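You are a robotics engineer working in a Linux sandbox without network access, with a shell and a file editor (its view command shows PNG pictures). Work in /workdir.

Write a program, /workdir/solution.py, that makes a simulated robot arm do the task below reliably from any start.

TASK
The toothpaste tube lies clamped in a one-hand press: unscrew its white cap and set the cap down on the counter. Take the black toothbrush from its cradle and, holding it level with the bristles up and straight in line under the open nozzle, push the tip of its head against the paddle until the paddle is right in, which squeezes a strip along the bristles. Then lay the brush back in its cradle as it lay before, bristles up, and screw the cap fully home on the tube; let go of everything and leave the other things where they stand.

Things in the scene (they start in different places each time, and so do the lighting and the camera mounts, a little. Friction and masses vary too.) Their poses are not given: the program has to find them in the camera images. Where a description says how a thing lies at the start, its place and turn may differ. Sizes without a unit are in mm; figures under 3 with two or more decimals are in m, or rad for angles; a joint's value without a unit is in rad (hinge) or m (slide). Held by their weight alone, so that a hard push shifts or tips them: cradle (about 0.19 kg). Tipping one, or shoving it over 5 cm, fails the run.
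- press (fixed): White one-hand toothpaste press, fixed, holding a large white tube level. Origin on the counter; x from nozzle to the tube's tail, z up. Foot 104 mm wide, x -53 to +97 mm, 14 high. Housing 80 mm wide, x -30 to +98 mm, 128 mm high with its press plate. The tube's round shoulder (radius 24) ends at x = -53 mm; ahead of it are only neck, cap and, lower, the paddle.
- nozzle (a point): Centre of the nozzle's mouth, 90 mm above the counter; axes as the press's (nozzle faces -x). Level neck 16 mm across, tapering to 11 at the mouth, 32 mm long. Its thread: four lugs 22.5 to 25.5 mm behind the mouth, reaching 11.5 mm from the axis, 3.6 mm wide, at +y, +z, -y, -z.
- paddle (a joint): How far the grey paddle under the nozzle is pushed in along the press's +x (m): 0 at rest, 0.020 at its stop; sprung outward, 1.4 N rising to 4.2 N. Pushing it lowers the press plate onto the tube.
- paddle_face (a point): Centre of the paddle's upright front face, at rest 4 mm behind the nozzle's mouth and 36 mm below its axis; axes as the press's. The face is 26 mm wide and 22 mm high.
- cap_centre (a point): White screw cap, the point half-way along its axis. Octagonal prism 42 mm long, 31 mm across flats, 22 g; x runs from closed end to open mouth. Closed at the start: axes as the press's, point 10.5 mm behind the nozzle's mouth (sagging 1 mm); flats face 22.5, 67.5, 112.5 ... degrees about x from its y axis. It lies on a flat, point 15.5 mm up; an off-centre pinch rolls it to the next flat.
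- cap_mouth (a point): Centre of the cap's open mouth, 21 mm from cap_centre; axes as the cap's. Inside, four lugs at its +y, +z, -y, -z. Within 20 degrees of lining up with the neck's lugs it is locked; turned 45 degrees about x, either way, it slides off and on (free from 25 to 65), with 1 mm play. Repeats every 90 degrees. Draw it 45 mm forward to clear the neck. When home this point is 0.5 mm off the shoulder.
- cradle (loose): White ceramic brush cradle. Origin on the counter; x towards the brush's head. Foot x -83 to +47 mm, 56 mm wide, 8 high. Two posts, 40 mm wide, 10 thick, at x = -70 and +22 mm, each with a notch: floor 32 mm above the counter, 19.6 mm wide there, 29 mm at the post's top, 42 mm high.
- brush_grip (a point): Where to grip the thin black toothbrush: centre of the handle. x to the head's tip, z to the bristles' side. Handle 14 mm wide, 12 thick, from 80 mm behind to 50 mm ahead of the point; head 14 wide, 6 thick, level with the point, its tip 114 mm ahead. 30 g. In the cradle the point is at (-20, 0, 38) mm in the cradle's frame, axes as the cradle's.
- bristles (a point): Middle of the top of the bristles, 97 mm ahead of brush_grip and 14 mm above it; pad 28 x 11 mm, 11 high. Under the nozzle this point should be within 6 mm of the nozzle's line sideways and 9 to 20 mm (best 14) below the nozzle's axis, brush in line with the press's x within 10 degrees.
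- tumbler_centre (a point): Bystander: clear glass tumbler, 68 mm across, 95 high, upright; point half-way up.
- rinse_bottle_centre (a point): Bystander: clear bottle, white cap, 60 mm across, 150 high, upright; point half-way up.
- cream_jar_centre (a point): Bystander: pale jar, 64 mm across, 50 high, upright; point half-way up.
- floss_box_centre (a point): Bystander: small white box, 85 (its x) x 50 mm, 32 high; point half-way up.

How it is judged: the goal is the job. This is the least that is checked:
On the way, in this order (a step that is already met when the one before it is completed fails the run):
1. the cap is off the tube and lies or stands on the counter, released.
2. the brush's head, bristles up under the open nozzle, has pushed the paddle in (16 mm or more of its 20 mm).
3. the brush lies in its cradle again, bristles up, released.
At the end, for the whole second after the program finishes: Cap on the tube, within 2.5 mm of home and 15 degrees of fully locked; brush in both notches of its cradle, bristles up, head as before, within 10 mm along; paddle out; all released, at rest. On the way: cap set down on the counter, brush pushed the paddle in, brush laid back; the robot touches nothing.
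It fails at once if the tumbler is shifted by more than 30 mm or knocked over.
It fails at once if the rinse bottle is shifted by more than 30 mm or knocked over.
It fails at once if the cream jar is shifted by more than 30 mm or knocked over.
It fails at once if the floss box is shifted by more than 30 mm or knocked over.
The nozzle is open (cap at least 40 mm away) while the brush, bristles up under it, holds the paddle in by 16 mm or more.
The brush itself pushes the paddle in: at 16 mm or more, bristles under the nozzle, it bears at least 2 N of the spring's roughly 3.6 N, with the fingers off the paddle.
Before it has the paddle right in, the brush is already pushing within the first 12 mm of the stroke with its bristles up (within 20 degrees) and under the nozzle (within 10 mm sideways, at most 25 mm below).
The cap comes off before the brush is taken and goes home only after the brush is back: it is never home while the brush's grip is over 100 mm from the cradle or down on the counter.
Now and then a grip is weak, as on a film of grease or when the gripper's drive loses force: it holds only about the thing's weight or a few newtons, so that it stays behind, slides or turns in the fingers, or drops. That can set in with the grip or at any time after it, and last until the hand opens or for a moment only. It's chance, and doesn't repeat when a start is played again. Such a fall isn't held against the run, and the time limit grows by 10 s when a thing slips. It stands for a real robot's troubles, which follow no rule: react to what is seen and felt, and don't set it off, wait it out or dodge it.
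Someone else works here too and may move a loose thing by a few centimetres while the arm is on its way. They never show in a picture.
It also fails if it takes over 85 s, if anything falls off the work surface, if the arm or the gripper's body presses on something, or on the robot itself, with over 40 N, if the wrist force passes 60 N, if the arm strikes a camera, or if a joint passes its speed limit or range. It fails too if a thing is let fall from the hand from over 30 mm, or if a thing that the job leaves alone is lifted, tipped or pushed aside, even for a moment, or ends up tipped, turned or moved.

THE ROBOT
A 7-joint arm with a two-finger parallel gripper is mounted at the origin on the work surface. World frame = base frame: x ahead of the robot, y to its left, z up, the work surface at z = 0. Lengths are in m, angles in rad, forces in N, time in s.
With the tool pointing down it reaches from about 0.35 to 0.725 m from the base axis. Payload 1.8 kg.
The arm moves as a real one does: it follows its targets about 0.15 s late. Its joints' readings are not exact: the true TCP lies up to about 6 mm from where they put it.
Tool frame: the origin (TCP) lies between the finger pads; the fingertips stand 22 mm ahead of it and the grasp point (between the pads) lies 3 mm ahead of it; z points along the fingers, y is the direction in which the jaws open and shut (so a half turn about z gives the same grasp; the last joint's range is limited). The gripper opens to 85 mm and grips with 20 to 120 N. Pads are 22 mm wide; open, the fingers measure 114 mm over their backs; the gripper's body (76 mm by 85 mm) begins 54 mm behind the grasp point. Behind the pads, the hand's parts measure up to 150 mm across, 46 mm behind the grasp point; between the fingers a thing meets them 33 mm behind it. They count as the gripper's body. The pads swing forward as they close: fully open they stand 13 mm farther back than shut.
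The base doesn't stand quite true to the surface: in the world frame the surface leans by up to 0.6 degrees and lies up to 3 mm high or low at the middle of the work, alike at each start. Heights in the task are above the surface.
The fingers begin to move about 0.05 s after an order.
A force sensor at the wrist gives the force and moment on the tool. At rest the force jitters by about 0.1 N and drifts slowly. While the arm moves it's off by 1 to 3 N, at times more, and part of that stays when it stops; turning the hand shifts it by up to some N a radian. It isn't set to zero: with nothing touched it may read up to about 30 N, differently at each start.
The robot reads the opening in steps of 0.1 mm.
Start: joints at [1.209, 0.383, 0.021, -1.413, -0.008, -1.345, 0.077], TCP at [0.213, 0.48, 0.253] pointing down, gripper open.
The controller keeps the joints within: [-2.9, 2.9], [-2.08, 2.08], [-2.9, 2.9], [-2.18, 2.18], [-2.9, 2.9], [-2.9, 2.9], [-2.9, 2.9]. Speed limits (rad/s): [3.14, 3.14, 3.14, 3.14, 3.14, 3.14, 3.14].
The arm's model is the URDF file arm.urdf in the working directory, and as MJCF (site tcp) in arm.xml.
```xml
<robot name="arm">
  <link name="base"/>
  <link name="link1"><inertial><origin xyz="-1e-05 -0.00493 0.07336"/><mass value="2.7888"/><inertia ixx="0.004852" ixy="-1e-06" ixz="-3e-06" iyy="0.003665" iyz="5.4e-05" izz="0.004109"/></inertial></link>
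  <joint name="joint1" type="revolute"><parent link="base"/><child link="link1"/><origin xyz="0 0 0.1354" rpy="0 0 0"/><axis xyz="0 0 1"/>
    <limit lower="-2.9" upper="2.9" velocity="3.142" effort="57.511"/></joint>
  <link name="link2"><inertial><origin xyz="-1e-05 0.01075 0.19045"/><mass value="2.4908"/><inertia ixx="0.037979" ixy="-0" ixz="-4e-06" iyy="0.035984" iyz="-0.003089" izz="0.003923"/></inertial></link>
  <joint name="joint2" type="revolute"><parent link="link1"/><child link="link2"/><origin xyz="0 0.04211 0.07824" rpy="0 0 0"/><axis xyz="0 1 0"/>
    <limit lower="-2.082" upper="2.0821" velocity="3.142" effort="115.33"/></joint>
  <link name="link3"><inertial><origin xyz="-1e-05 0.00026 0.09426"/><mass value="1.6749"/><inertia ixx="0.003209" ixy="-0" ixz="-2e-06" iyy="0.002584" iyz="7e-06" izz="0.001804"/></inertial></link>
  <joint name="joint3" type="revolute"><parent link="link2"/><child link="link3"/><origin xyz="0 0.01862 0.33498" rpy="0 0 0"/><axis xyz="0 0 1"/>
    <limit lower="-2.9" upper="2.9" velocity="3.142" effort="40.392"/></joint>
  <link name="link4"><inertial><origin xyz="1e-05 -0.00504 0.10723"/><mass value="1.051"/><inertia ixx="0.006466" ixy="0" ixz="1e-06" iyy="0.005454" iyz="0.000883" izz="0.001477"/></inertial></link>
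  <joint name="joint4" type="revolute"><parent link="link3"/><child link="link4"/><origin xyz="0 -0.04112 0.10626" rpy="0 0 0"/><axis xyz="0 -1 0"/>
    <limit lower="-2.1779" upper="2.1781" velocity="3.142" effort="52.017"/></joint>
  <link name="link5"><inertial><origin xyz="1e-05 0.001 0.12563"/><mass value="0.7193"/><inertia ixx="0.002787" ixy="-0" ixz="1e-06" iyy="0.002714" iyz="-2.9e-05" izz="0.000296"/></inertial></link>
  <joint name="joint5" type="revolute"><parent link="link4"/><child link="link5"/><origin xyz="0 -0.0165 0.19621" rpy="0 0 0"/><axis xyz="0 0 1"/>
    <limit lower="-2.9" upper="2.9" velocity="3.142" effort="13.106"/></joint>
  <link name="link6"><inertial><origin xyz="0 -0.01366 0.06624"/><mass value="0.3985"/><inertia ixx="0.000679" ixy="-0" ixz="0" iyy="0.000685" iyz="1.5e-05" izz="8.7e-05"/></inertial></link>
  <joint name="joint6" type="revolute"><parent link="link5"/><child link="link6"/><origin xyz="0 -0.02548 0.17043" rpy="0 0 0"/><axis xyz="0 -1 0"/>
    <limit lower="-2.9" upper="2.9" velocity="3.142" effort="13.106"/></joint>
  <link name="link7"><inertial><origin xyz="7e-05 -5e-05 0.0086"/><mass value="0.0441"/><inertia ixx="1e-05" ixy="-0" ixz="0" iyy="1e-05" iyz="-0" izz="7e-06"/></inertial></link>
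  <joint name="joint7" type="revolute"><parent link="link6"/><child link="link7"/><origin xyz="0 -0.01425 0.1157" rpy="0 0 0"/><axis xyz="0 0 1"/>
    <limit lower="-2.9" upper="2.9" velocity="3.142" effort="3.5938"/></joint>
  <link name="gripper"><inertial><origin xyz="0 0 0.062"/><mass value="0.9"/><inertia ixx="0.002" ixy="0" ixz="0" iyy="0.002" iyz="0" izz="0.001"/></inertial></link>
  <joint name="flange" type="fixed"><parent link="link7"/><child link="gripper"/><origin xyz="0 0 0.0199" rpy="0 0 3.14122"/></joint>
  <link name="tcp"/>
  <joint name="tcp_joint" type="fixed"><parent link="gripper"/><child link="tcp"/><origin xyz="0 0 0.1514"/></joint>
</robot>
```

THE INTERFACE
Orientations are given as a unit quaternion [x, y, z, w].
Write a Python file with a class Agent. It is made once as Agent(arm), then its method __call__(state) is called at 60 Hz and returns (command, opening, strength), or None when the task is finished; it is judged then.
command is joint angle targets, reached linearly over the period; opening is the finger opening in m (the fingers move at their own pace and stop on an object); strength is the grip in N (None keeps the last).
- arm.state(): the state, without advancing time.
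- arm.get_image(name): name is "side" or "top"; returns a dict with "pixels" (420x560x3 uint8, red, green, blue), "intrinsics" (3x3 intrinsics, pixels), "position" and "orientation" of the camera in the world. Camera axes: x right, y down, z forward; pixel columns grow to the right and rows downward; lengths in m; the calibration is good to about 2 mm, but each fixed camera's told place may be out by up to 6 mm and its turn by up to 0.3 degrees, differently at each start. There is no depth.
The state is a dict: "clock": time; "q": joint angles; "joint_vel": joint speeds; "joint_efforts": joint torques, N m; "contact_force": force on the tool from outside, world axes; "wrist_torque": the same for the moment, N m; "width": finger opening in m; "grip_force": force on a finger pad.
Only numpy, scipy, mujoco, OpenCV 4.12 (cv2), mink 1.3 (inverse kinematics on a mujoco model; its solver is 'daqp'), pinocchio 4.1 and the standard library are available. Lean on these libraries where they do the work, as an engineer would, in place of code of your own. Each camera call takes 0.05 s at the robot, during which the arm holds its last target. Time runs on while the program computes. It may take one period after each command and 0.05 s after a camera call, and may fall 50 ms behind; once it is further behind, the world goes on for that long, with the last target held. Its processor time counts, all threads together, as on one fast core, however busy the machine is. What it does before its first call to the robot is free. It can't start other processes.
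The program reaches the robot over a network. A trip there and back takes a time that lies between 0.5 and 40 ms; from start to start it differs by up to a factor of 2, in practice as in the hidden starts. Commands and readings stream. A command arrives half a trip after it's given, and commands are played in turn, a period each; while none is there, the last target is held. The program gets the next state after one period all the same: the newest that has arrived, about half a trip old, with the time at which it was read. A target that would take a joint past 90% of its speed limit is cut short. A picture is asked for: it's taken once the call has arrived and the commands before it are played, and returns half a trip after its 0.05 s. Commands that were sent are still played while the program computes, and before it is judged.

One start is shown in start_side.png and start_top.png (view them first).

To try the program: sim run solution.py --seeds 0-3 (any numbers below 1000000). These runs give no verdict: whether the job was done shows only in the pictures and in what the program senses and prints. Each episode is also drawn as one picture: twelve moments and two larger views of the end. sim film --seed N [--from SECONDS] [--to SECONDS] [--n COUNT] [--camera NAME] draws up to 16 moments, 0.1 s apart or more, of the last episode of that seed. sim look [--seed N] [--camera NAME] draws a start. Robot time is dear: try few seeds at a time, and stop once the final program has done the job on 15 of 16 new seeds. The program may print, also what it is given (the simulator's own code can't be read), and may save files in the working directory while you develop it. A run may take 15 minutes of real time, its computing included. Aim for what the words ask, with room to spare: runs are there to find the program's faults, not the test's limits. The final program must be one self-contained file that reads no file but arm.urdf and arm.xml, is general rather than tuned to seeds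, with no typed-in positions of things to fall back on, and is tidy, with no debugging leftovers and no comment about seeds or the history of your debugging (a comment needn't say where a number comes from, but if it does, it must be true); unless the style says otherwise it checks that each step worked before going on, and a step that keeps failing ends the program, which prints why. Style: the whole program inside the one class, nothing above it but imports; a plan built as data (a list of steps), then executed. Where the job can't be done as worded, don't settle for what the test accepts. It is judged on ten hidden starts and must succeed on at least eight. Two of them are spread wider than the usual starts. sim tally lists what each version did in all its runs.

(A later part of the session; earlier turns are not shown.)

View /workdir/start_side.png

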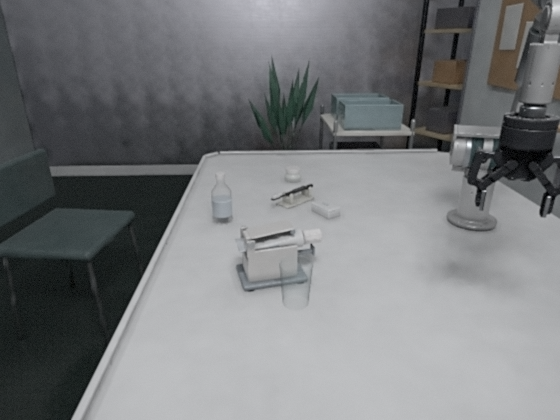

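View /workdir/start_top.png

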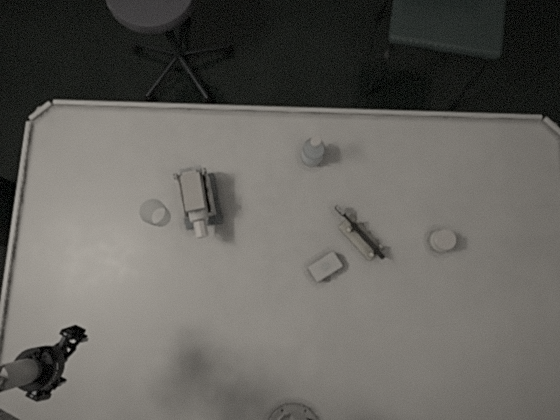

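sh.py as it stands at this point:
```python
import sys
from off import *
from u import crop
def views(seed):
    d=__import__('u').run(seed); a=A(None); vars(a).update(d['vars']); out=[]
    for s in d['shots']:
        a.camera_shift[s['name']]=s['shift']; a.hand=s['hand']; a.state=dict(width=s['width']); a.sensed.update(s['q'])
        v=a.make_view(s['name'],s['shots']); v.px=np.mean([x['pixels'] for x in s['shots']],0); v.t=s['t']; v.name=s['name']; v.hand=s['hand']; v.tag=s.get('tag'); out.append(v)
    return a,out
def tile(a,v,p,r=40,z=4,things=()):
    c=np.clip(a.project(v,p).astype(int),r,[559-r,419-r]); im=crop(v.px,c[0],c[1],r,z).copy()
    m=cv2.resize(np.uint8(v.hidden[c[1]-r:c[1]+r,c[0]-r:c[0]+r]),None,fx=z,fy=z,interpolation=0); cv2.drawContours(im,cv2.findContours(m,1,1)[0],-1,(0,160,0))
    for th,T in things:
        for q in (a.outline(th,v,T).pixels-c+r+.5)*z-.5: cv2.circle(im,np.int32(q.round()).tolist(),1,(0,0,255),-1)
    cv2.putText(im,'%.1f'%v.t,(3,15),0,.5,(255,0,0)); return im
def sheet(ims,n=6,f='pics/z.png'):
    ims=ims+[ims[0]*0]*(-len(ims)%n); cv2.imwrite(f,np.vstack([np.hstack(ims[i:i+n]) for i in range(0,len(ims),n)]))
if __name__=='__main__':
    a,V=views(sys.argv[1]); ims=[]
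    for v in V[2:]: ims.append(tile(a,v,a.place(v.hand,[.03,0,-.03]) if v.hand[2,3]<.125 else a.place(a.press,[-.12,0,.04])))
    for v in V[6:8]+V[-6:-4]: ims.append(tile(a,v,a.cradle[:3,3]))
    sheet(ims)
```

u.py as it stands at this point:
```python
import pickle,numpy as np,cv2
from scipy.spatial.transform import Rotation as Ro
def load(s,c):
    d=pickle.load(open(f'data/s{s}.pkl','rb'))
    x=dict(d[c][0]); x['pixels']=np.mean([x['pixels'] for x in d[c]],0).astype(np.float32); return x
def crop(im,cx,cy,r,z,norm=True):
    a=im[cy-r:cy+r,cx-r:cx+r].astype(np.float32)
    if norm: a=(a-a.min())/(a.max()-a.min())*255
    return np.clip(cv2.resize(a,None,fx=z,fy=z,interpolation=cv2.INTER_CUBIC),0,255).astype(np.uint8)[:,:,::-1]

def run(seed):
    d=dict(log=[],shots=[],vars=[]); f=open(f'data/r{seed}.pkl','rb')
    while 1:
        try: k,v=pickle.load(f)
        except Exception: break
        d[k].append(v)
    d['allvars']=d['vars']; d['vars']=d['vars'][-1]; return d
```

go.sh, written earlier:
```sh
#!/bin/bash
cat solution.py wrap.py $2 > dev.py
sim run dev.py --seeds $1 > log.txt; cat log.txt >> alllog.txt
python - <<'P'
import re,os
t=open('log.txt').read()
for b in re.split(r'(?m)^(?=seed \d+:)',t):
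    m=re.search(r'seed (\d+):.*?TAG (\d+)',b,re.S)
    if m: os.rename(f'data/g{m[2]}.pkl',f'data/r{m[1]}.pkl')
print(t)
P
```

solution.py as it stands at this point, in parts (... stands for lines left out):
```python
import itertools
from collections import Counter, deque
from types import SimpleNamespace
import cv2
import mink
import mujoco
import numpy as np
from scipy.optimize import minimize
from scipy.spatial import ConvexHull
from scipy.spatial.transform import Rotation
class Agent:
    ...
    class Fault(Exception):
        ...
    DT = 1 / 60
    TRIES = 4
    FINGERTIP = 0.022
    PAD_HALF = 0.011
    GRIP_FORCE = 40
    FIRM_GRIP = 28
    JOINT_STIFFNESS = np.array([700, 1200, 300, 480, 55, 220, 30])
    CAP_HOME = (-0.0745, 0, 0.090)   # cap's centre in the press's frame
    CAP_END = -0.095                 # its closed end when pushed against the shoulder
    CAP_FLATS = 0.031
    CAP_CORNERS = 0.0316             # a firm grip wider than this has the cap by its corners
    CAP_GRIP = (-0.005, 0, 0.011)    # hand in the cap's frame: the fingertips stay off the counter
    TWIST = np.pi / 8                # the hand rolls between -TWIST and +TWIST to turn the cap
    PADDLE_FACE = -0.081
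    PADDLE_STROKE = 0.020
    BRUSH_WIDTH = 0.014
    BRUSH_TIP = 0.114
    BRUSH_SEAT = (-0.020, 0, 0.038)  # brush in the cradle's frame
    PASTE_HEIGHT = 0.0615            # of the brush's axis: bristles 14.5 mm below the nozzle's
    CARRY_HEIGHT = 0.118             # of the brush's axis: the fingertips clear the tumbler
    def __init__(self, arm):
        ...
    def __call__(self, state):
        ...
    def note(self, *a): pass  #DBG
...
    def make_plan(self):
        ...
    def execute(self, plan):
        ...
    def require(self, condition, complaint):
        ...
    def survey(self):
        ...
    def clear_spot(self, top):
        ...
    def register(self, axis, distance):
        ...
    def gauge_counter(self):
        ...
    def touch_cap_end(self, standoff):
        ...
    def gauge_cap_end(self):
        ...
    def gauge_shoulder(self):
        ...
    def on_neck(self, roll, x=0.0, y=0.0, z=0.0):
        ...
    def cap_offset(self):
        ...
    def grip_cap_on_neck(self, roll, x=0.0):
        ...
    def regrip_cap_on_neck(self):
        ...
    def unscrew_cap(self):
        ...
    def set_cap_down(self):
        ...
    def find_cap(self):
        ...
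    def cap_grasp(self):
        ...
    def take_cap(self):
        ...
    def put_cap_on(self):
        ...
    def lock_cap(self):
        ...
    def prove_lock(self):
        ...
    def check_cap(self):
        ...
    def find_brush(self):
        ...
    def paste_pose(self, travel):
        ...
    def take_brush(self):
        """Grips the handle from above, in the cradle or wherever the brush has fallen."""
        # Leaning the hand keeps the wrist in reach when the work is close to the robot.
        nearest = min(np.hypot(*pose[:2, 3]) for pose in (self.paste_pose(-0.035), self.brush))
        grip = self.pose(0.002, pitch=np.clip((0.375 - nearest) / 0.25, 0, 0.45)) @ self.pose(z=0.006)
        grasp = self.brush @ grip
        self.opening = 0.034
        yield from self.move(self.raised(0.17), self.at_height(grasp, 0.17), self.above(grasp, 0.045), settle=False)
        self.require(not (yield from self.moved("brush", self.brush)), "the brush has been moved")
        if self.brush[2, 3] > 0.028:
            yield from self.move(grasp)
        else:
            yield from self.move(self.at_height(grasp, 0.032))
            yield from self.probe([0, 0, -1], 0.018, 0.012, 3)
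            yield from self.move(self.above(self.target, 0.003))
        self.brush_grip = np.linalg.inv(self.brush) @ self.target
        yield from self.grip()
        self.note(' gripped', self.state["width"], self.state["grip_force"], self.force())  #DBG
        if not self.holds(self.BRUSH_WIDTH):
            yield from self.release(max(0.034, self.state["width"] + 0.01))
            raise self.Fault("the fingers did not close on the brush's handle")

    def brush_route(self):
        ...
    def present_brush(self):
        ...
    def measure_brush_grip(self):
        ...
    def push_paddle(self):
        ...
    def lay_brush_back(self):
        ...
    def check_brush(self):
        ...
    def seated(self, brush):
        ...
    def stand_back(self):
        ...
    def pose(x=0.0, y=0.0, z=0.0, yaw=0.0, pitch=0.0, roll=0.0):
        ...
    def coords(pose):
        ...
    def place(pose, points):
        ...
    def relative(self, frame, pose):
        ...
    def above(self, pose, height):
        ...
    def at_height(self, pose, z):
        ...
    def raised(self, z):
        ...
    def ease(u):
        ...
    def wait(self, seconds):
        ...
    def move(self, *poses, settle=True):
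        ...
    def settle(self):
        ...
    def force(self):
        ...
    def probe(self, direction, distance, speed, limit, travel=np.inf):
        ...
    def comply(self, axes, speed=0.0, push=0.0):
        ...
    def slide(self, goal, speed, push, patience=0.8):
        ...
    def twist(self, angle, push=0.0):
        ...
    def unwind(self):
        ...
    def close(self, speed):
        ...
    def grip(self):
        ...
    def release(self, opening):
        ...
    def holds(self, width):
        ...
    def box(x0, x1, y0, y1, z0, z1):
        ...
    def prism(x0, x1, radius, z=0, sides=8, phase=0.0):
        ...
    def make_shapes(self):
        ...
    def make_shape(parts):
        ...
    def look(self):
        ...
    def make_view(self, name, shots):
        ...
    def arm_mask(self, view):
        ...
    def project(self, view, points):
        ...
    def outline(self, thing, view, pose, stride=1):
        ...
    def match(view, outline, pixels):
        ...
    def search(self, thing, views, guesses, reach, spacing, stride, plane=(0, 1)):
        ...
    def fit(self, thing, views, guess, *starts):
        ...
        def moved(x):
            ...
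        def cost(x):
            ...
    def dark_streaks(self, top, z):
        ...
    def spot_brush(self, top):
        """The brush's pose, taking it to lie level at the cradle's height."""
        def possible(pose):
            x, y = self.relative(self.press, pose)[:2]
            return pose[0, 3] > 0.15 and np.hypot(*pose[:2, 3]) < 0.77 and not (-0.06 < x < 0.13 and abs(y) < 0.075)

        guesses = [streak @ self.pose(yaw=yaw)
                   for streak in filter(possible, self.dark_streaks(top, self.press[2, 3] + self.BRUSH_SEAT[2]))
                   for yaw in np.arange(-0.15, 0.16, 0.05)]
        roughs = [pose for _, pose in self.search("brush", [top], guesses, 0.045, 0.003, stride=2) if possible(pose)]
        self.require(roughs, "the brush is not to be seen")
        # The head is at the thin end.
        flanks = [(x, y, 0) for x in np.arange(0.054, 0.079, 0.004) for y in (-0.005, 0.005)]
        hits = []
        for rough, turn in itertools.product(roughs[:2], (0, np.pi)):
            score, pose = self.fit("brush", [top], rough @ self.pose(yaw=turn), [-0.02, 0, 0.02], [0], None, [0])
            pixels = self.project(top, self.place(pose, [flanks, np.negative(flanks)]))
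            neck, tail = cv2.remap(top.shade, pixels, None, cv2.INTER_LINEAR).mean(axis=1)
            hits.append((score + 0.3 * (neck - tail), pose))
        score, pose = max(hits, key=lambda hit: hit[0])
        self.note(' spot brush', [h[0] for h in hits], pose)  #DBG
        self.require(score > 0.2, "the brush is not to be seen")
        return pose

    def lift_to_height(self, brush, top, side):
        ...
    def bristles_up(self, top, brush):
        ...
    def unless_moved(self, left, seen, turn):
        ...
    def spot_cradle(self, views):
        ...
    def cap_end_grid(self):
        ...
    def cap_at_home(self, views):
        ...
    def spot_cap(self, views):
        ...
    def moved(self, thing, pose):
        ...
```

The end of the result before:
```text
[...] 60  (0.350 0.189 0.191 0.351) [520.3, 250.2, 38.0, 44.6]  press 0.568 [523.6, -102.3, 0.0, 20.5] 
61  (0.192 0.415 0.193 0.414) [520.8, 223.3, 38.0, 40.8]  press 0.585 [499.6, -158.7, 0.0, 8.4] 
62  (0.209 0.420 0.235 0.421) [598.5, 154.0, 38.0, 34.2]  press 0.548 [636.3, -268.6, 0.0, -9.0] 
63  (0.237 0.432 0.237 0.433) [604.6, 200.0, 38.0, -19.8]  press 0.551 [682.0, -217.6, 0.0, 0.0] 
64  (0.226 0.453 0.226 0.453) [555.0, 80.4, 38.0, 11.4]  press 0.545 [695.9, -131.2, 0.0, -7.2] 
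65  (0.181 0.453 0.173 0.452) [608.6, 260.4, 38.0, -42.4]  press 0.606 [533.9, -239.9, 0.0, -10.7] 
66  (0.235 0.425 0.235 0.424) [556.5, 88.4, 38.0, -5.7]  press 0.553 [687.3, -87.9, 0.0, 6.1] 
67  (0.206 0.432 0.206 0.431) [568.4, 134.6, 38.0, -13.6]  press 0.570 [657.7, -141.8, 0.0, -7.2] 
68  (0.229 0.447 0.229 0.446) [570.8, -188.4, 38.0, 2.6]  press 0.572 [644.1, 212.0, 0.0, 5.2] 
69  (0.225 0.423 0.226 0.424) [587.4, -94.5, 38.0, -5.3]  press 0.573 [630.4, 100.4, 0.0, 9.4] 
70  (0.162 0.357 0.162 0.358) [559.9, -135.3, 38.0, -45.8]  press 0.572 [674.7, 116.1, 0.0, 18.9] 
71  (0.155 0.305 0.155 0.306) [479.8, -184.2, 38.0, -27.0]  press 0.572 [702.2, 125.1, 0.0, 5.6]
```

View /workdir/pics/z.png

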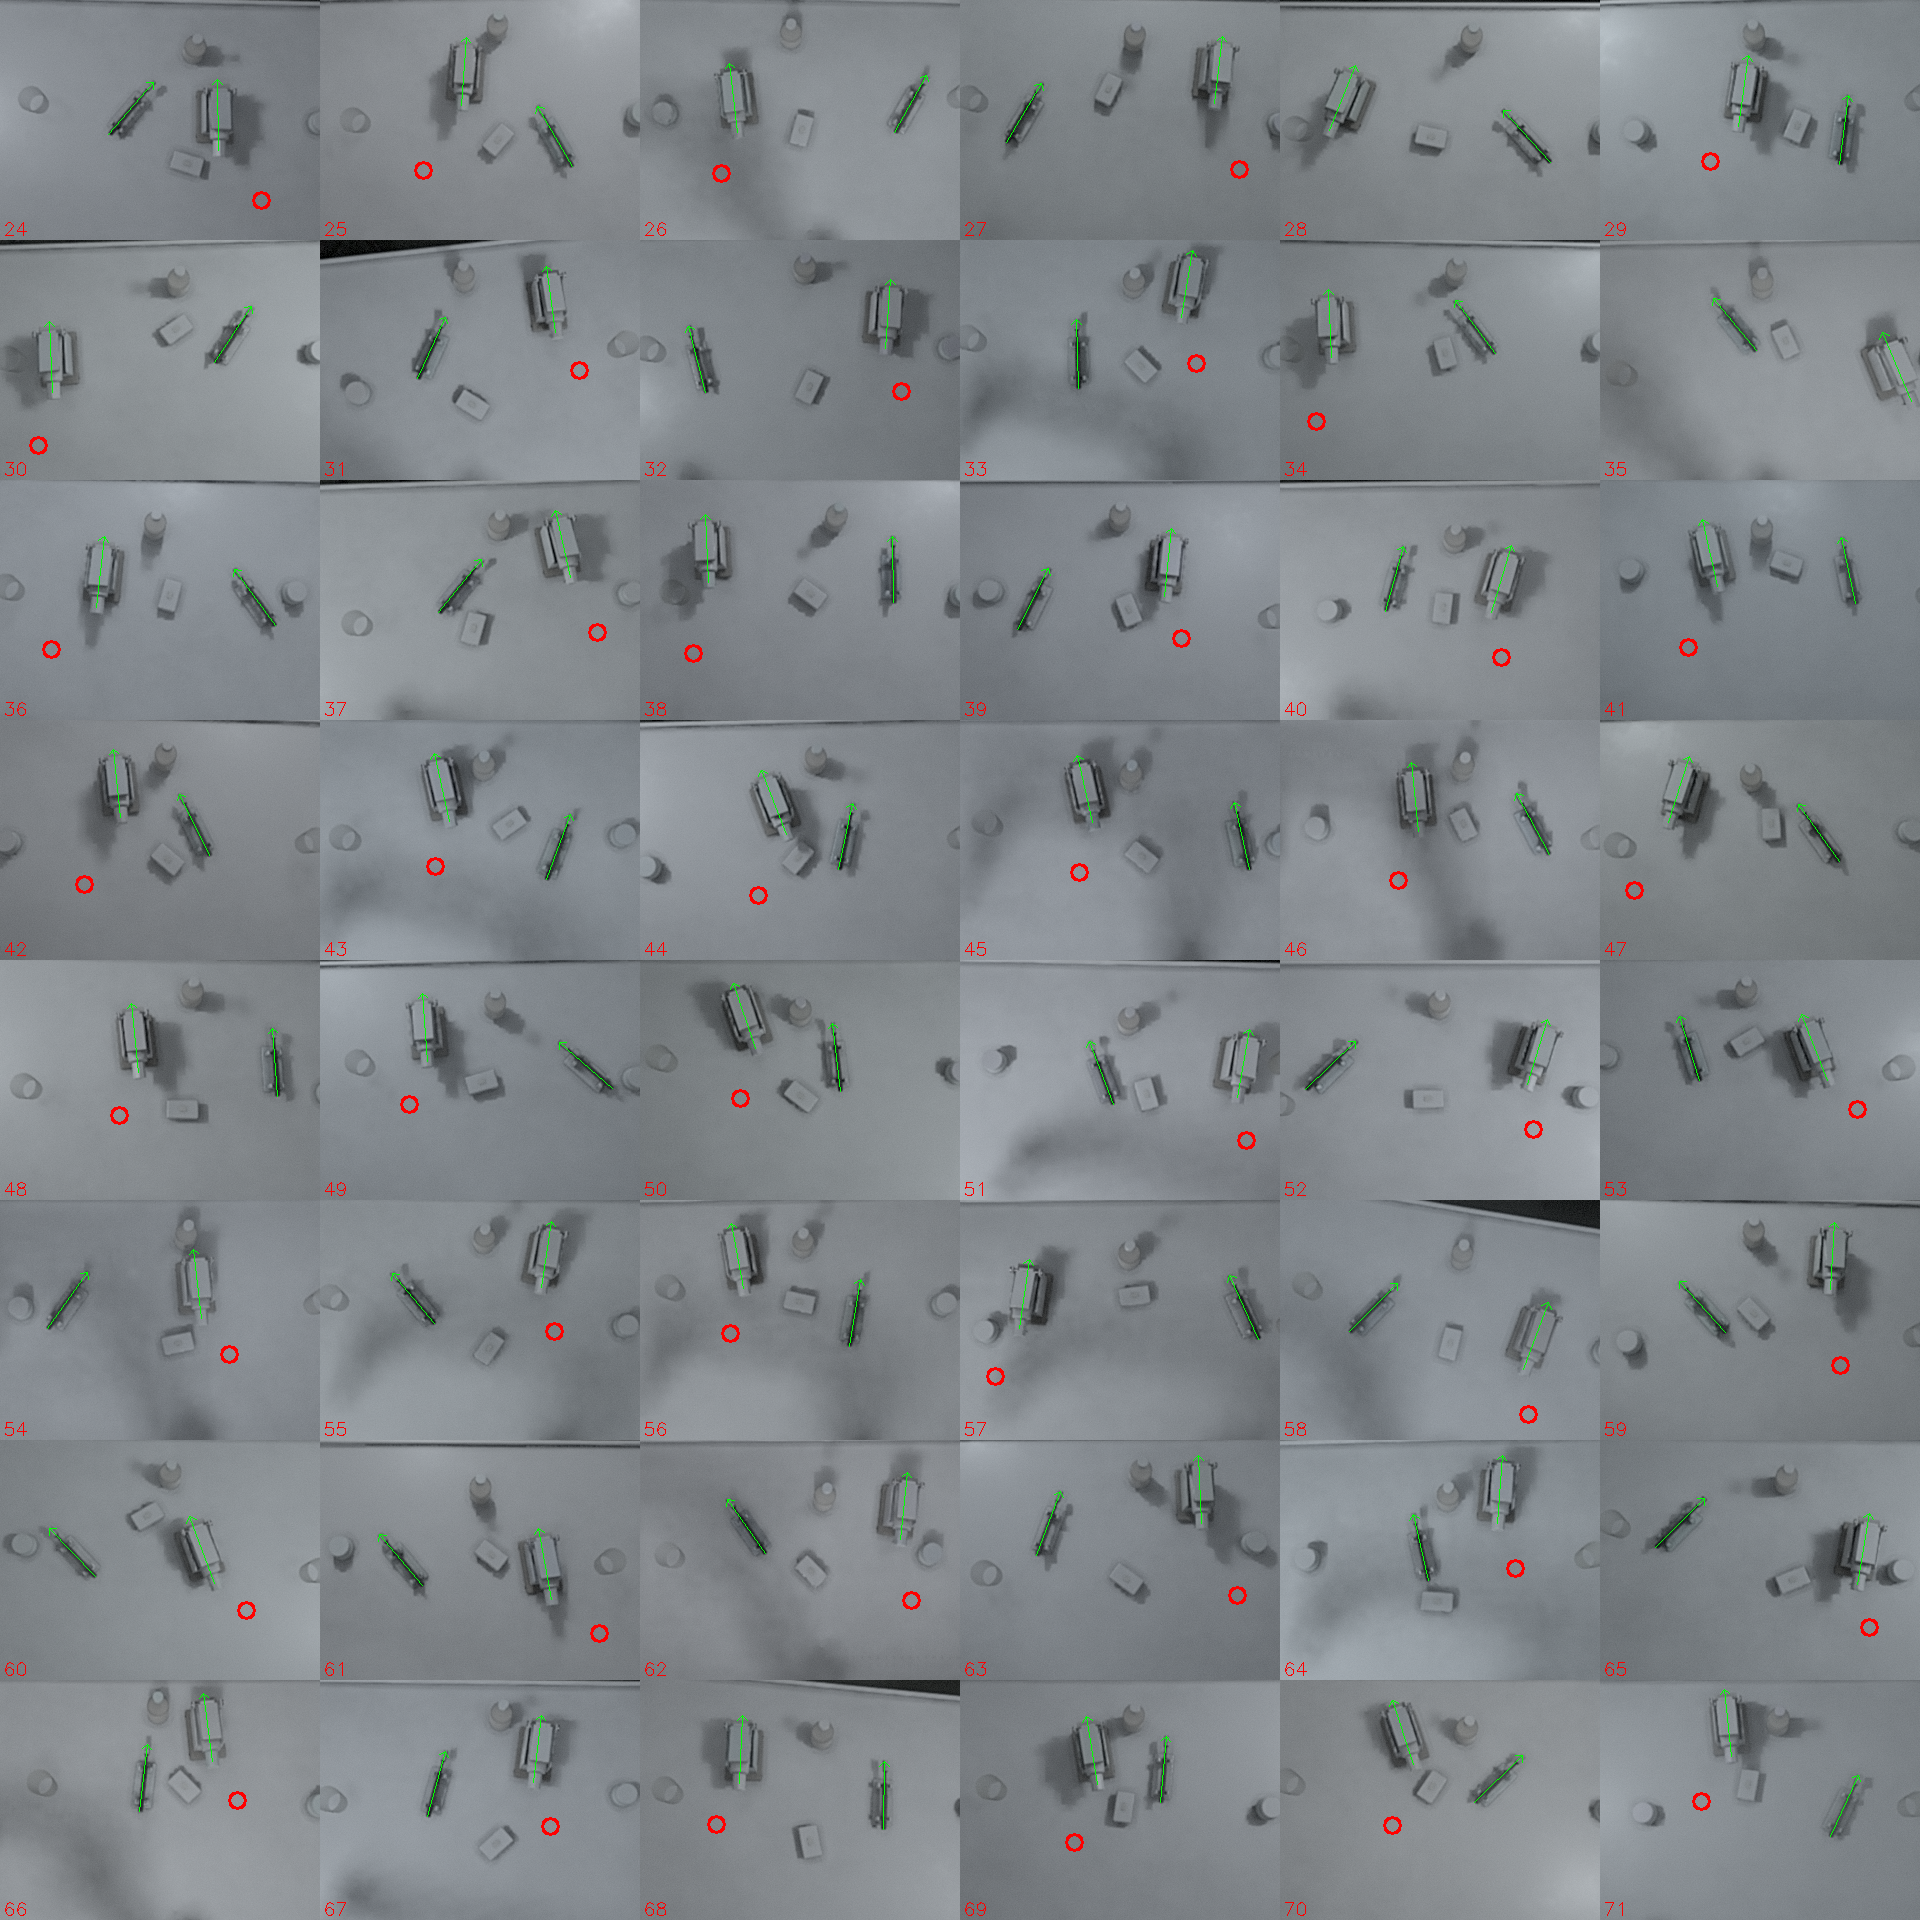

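```bash
cd /workdir; sed -i 's/0, 0.45)) @ self.pose(z=0.006)/0, 0.45)) @ self.pose(z=0.01)/' solution.py
cat > flt.sh <<'E'
grep -v -e register -e ' width' -e 'spot brush' -e TAG -e printed -e drawn, -e ' press ' -e 'moved? .* 0\.[6-9].*\[-\?[01], -\?[01]\]' | sed 's/(forces.*limit)//; s/, [0-9.]* s of it while.*//'
E
cat > df.py <<'E'
from sh import *
from u import run
ims=[]
for s in eval(sys.argv[1]):
    T=[np.mean([x['pixels'] for x in v['shots']],0) for v in run(s)['shots'] if v['name']=='top']; a,b=T[0].mean(2),T[-1].mean(2)
    r=b/(a+1); r/=cv2.medianBlur(np.uint8(np.clip(r*100,1,255)),31)/100
    im=np.hstack([T[-1][100:360,70:520,::-1]*1.3,np.repeat(np.clip(128+(r-1)*700,0,255)[100:360,70:520,None],3,2)]).clip(0,255).astype(np.uint8).copy(); cv2.putText(im,str(s),(3,255),0,.6,(0,0,255)); ims.append(im)
sheet(ims,2)
E
./go.sh 15,28,35,38,44,45 | bash flt.sh; python df.py 15,28,35,38,44,45,5,1,8,13
```

View /workdir/pics/z.png

```text
seed 15: ran (74.12 s
  peaks : {'wrist_N': 11.68, 'joint_speed': 0.64}
    14.7  WEAK at grip
    16.0  gripped 0.0301 44.3303 [0.17, 0.15, -0.83]
    19.8  drawn [-52.25, 1.43, -0.44] 43.7941 0.0301
    22.8  deeper 0.0009 [0.59, -0.01] 43.7941
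    24.2  head 0.7645
    24.2  brush [584.8, -235.0, 41.4, -14.5, 0.0, 0.0] True
    28.5  gripped 0.0129 43.7449 [0.06, -0.13, 1.89]
    31.4  in hand 0.3399 [-6.1, 0.0, 2.9, 0.0, 1.1, 0.0] 5.2675
    push_paddle: the brush is slipping; trying again.
    31.4  spot cradle 0.4108 0.4110 [0.1, -1.3, 0.0, -0.0, 0.0, 0.0]
    36.2  laid None 5.2041
    40.1  head 0.7645
    40.1  brush [585.3, -233.7, 41.4, -13.8, 0.0, 0.0] True
    44.2  gripped 0.0129 43.3066 [0.34, 0.44, 1.53]
    47.1  in hand 0.3420 [-5.6, -0.0, 2.6, 0.0, 0.6, 0.0] 42.9984
    50.1  pushed [18.19, 0.98, -0.78, -6.0, 9.6, 2.61] [-8.47, -0.51, 1.67] 42.9984
    51.9  in hand 0.3408 [0.4, 0.0, -0.2, 0.0, 0.3, 0.0] 42.9437
    51.9  spot cradle 0.3859 0.3887 [0.1, -2.9, 0.0, -0.6, 0.0, 0.0]
    56.3  laid 0.0003 42.9437
    57.7  spot cap 0.5129 [-1.5, -0.8, -0.0, 0.0, 0.0, 0.0] [-231.5, 109.2, 15.5, 0.0, 0.0, 0.0]
    60.0  brush error 0.0001 0.0011 0.0161
    60.0  brush error 0.0001 0.0011 0.0161
    60.0  head 0.7443
    62.2  gripped 0.0301 43.0645
    66.1  on [-11.73, 0.36, 0.1] 0.0301 42.7209
    67.3  home [-0.14, 0.55, -0.55] [-6.26, 1.08, 1.99]
    69.1  turned [0.15, -0.38, -0.04] 0.0301 42.6953
    69.6  locked [0.13, -0.31, -0.01] [-3.4, -0.17, 0.69] 0.0301 -22.3986
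    72.8  final 0.9687 0
    Done: brush pasted and back in its cradle, cap locked.
seed 28: ran (58.94 s
  peaks : {'wrist_N': 8.4, 'joint_speed': 0.89}
    15.3  gripped 0.0300 44.7130 [-0.34, 0.39, -0.84]
    19.1  drawn [-52.05, -2.31, -3.01] 44.0683 0.0300
    22.2  deeper 0.0010 [-0.77, -1.67] 44.0683
    23.7  head 0.7990
    23.7  brush [489.6, -217.8, 43.0, 41.7, 0.0, 0.0] True
    28.0  gripped 0.0129 42.9272 [0.16, 0.37, 2.09]
    31.2  in hand 0.3236 [-3.6, 0.0, -3.8, 0.0, 2.3, 0.0] 2.5334
    34.4  pushed [20.26, 1.46, -0.73, -5.3, 12.01, 3.42] [-8.11, -0.58, 0.85] 2.5334
    36.5  in hand 0.3226 [-0.1, -0.0, -0.0, -0.0, -0.2, 0.0] 2.5334
    36.5  spot cradle 0.3623 0.3757 [1.4, -3.3, 0.0, 0.1, 0.0, 0.0]
    40.8  laid 0.0036 2.5334
    42.2  spot cap 0.5406 [-4.1, -2.9, 0.0, -0.1, 0.0, 0.0] [-244.1, 147.1, 15.5, -0.1, 0.0, 0.0]
    44.7  brush error 0.0002 -0.0066 0.0143
    44.7  brush error 0.0002 -0.0066 0.0143
    44.7  head 0.7752
    47.0  gripped 0.0301 43.0137
    51.0  on [-11.91, -0.6, -1.56] 0.0301 42.7862
    52.2  home [-0.14, -0.13, -1.8] [-6.42, 0.13, 3.25]
    54.0  turned [-0.3, 0.81, 0.72] 0.0301 42.7047
    54.5  locked [-0.33, 0.87, 0.78] [-3.06, 0.64, 0.08] 0.0301 -22.4069
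    57.6  final 0.9755 0
    Done: brush pasted and back in its cradle, cap locked.
seed 35: ran (73.73 s
  peaks : {'wrist_N': 33.68, 'joint_speed': 0.69}
    14.8  gripped 0.0301 44.4197 [-0.06, -0.0, -0.72]
    18.5  drawn [-52.04, -3.45, 0.83] 43.9308 0.0301
    21.6  deeper 0.0001 [-0.23, -0.26] 43.9308
    23.1  head 0.9064
    23.1  brush [614.8, 87.0, 38.1, 38.1, 0.0, 0.0] True
    27.3  gripped 0.0130 43.3191 [0.5, -0.26, 1.72]
    30.3  in hand 0.2392 [2.3, -0.0, 2.1, -0.0, -0.2, -0.0] 43.0507
    33.2  pushed [20.89, -1.56, 0.39, 1.76, 13.0, -2.61] [-8.42, 0.38, 0.94] 43.0369
    35.3  in hand 0.2350 [-0.2, 0.0, 0.6, -0.0, 0.1, 0.0] 43.0369
    35.3  spot cradle 0.3373 0.3690 [-2.3, 4.3, 0.0, 0.6, 0.0, 0.0]
    39.8  laid 0.0009 43.0369
    41.3  spot cap 0.2803 [-2.5, -1.0, -0.0, 1.2, 0.0, 0.0] [-192.5, -71.0, 15.5, 1.2, 0.0, 0.0]
    41.3  spot cap 0.3816 [116.0, 40.2, -0.0, 0.4, 0.0, 0.0] [-74.0, -29.8, 15.5, 0.4, 0.0, 0.0]
    43.7  brush error -0.0000 0.0054 0.0115
    43.7  brush error -0.0000 0.0054 0.0115
    43.7  head 0.9027
    46.4  gripped 0.0000 0.0000
    take_cap: the fingers did not close on the cap's flats; trying again.
    50.0  spot cap 0.2642 [-119.0, -39.5, 0.0, -3.5, 0.0, 0.0] [-192.8, -70.0, 15.5, -3.2, 0.0, 0.0]
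    50.0  spot cap 0.3792 [-0.1, 0.2, 0.0, -1.3, 0.0, 0.0] [-74.2, -29.6, 15.5, -0.9, 0.0, 0.0]
    54.7  gripped 0.0000 0.0000
    take_cap: the fingers did not close on the cap's flats; trying again.
    58.3  spot cap 0.2829 [-118.8, -39.6, 0.0, -3.2, 0.0, 0.0] [-192.5, -70.1, 15.5, -2.9, 0.0, 0.0]
    58.3  spot cap 0.3684 [0.0, 0.5, 0.0, -1.0, 0.0, 0.0] [-74.0, -29.3, 15.5, -0.6, 0.0, 0.0]
    63.0  gripped 0.0000 0.0000
    take_cap: the fingers did not close on the cap's flats; trying again.
    66.6  spot cap 0.2697 [-119.0, -39.6, 0.0, -2.8, 0.0, 0.0] [-192.8, -70.1, 15.5, -2.5, 0.0, 0.0]
    66.6  spot cap 0.3732 [-0.4, 0.2, 0.0, -3.1, 0.0, 0.0] [-74.4, -29.5, 15.5, -2.7, 0.0, 0.0]
    71.3  gripped 0.0000 0.0000
    Giving up: take_cap failed 4 times; the fingers did not close on the cap's flats.
seed 38: ran (57.1 s
  peaks : {'wrist_N': 10.47, 'joint_speed': 0.53}
    14.2  gripped 0.0301 44.4613 [-0.21, 0.43, -0.94]
    18.0  drawn [-52.0, 1.15, -1.36] 43.9972 0.0301
    21.2  deeper -0.0001 [0.7, -0.56] 43.9972
    22.6  head 0.7942
    22.6  brush [583.4, -224.1, 41.7, -0.8, 0.0, 0.0] True
    26.8  gripped 0.0129 43.7613 [-0.09, 0.22, 2.09]
    29.7  in hand 0.2762 [-6.2, 0.0, -1.5, -0.0, 0.4, 0.0] 43.4925
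    32.5  pushed [19.12, 1.41, -0.98, -4.86, 9.92, 3.72] [-8.77, -1.14, 0.92] 43.4584
    34.6  in hand 0.2768 [0.2, -0.0, 0.0, 0.0, -0.1, 0.0] 43.3896
    34.6  spot cradle 0.2685 0.2789 [-1.2, -0.9, 0.0, 0.7, 0.0, 0.0]
    39.3  laid 0.0002 43.3896
    40.7  spot cap 0.4751 [1.4, -0.1, -0.0, -3.9, 0.0, 0.0] [-258.6, 69.9, 15.5, -3.9, 0.0, 0.0]
    43.0  brush error -0.0002 0.0005 0.0077
    43.0  brush error -0.0002 0.0005 0.0077
    43.0  head 0.7402
    45.2  gripped 0.0301 43.1740
    49.0  on [-11.81, -0.47, -0.9] 0.0301 42.8318
    50.2  home [-0.99, -0.18, -1.55] [-6.57, -1.53, 2.27]
    52.0  turned [-0.79, -0.3, 0.1] 0.0301 42.7983
    52.5  locked [-0.81, -0.2, 0.07] [-3.48, -0.47, 0.06] 0.0301 -22.4101
    55.8  final 0.9355 0
    Done: brush pasted and back in its cradle, cap locked.
seed 44: ran (55.33 s
  peaks : {'wrist_N': 11.79, 'joint_speed': 0.53}
    14.2  gripped 0.0301 44.8683 [-0.21, -0.11, -0.93]
    18.0  drawn [-52.12, -1.79, -0.52] 44.2869 0.0301
    21.0  deeper 0.0002 [0.25, -0.42] 44.2869
    22.5  head 0.8167
    22.5  brush [521.0, -103.3, 40.6, -14.5, 0.0, 0.0] True
    26.2  gripped 0.0129 43.6136 [0.01, -0.44, 1.75]
    28.7  in hand 0.2153 [-0.8, 0.0, 1.7, 0.0, 0.0, -0.0] 43.3574
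    31.7  pushed [19.95, -0.64, -0.83, -3.23, 8.14, 1.47] [-9.17, 1.46, 1.16] 43.3527
    33.6  in hand 0.2127 [0.4, 0.0, 0.1, -0.0, -0.1, 0.0] 43.2543
    33.6  spot cradle 0.3652 0.3713 [1.2, 1.0, 0.0, 0.2, 0.0, 0.0]
    37.6  laid 0.0003 43.2543
    39.1  spot cap 0.5270 [0.3, -0.3, 0.0, 1.8, 0.0, 0.0] [-199.7, 129.7, 15.5, 1.8, 0.0, 0.0]
    41.0  brush error 0.0005 0.0001 0.0166
    41.0  brush error 0.0005 0.0001 0.0166
    41.0  head 0.8263
    43.2  gripped 0.0301 42.8949
    47.0  on [-11.75, 0.63, -0.46] 0.0301 42.3495
    48.3  home [-0.52, -0.05, -1.05] [-6.95, -0.75, 0.76]
    50.1  turned [-0.39, 1.06, 0.25] 0.0301 41.9324
    50.6  locked [-0.36, 1.02, 0.23] [-3.71, 0.56, -0.32] 0.0301 -22.4347
    54.0  final 0.9208 0
    Done: brush pasted and back in its cradle, cap locked.
seed 45: stopped at 105.01 s: out of time (105.01 s
  peaks : {'wrist_N': 10.48, 'joint_speed': 0.57}
    14.1  WEAK at grip
    15.3  gripped 0.0301 45.2791 [0.11, 0.09, -1.02]
    19.1  drawn [-52.28, -0.43, -1.82] 44.8542 0.0301
    22.1  deeper -0.0001 [0.57, -1.08] 44.8542
    23.6  head 0.9263
    23.6  brush [514.5, -304.8, 40.6, 8.9, 0.0, 0.0] True
    27.8  gripped 0.0129 42.8382 [-0.0, -0.09, 1.78]
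    30.7  in hand 0.2570 [-2.5, 0.0, -0.8, -0.0, 0.9, 0.0] 42.5754
    33.6  pushed [18.29, 0.24, -0.72, 0.38, 6.63, 1.32] [-8.32, 0.33, 1.82] 42.5754
    35.5  in hand 0.2568 [0.0, -0.0, -0.0, -0.0, 0.0, -0.0] 42.5039
    35.5  spot cradle 0.4277 0.4355 [-0.8, 0.3, 0.0, -0.1, 0.0, 0.0]
    39.7  laid 0.0005 42.5039
    41.1  spot cap 0.4865 [-2.0, -0.1, -0.0, 0.2, 0.0, 0.0] [-192.0, 69.9, 15.5, 0.2, 0.0, 0.0]
    43.3  brush error 0.0007 -0.0033 0.0154
    43.3  brush error 0.0007 -0.0033 0.0154
    43.3  head 0.9355
    45.5  gripped 0.0301 43.1450
    49.2  on [-27.55, -1.17, -0.65] 0.0299 1.9991
    52.9  on [-11.8, -0.25, 2.17] 0.0299 1.9991
    54.2  home [-0.99, -0.56, 1.93] [-6.38, -1.52, 2.59]
    56.0  turned [-0.67, 0.47, 3.65] 0.0299 1.9991
    59.1  tug -0.0022 [8.12, 0.18, -3.36] 0.0312
    61.2  locked [0.17, -0.57, -0.71] [-1.92, 2.11, 0.84] 0.0312 -22.3418
    64.5  final 0.4951 5
    check_cap: the cap is not seen at home; trying again.
    74.8  tug -0.0027 [9.16, -0.54, -5.47] 0.0315
    76.9  locked [0.17, -0.59, -0.62] [-1.2, 0.63, 0.15] 0.0315 -22.5566
    80.3  final 0.4630 4
    check_cap: the cap is not seen at home; trying again.
    90.3  tug -0.0081 [-0.33, 0.22, -0.88] 0.0301
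    prove_lock: the cap is not locked; trying again.
    92.5  home [-0.19, -1.17, -0.32] [-2.74, 0.03, -1.3]
    94.3  turned [-0.32, -0.14, -1.39] 0.0301 43.6082
    97.8  tug -0.0024 [8.12, -0.41, -2.05] 0.0312
    99.9  locked [-0.03, 0.59, -0.8] [-0.95, -0.19, 0.65] 0.0312 22.5545
    103.5  final 0.4588 5
    check_cap: the cap is not seen at home; trying again.
6 run
```

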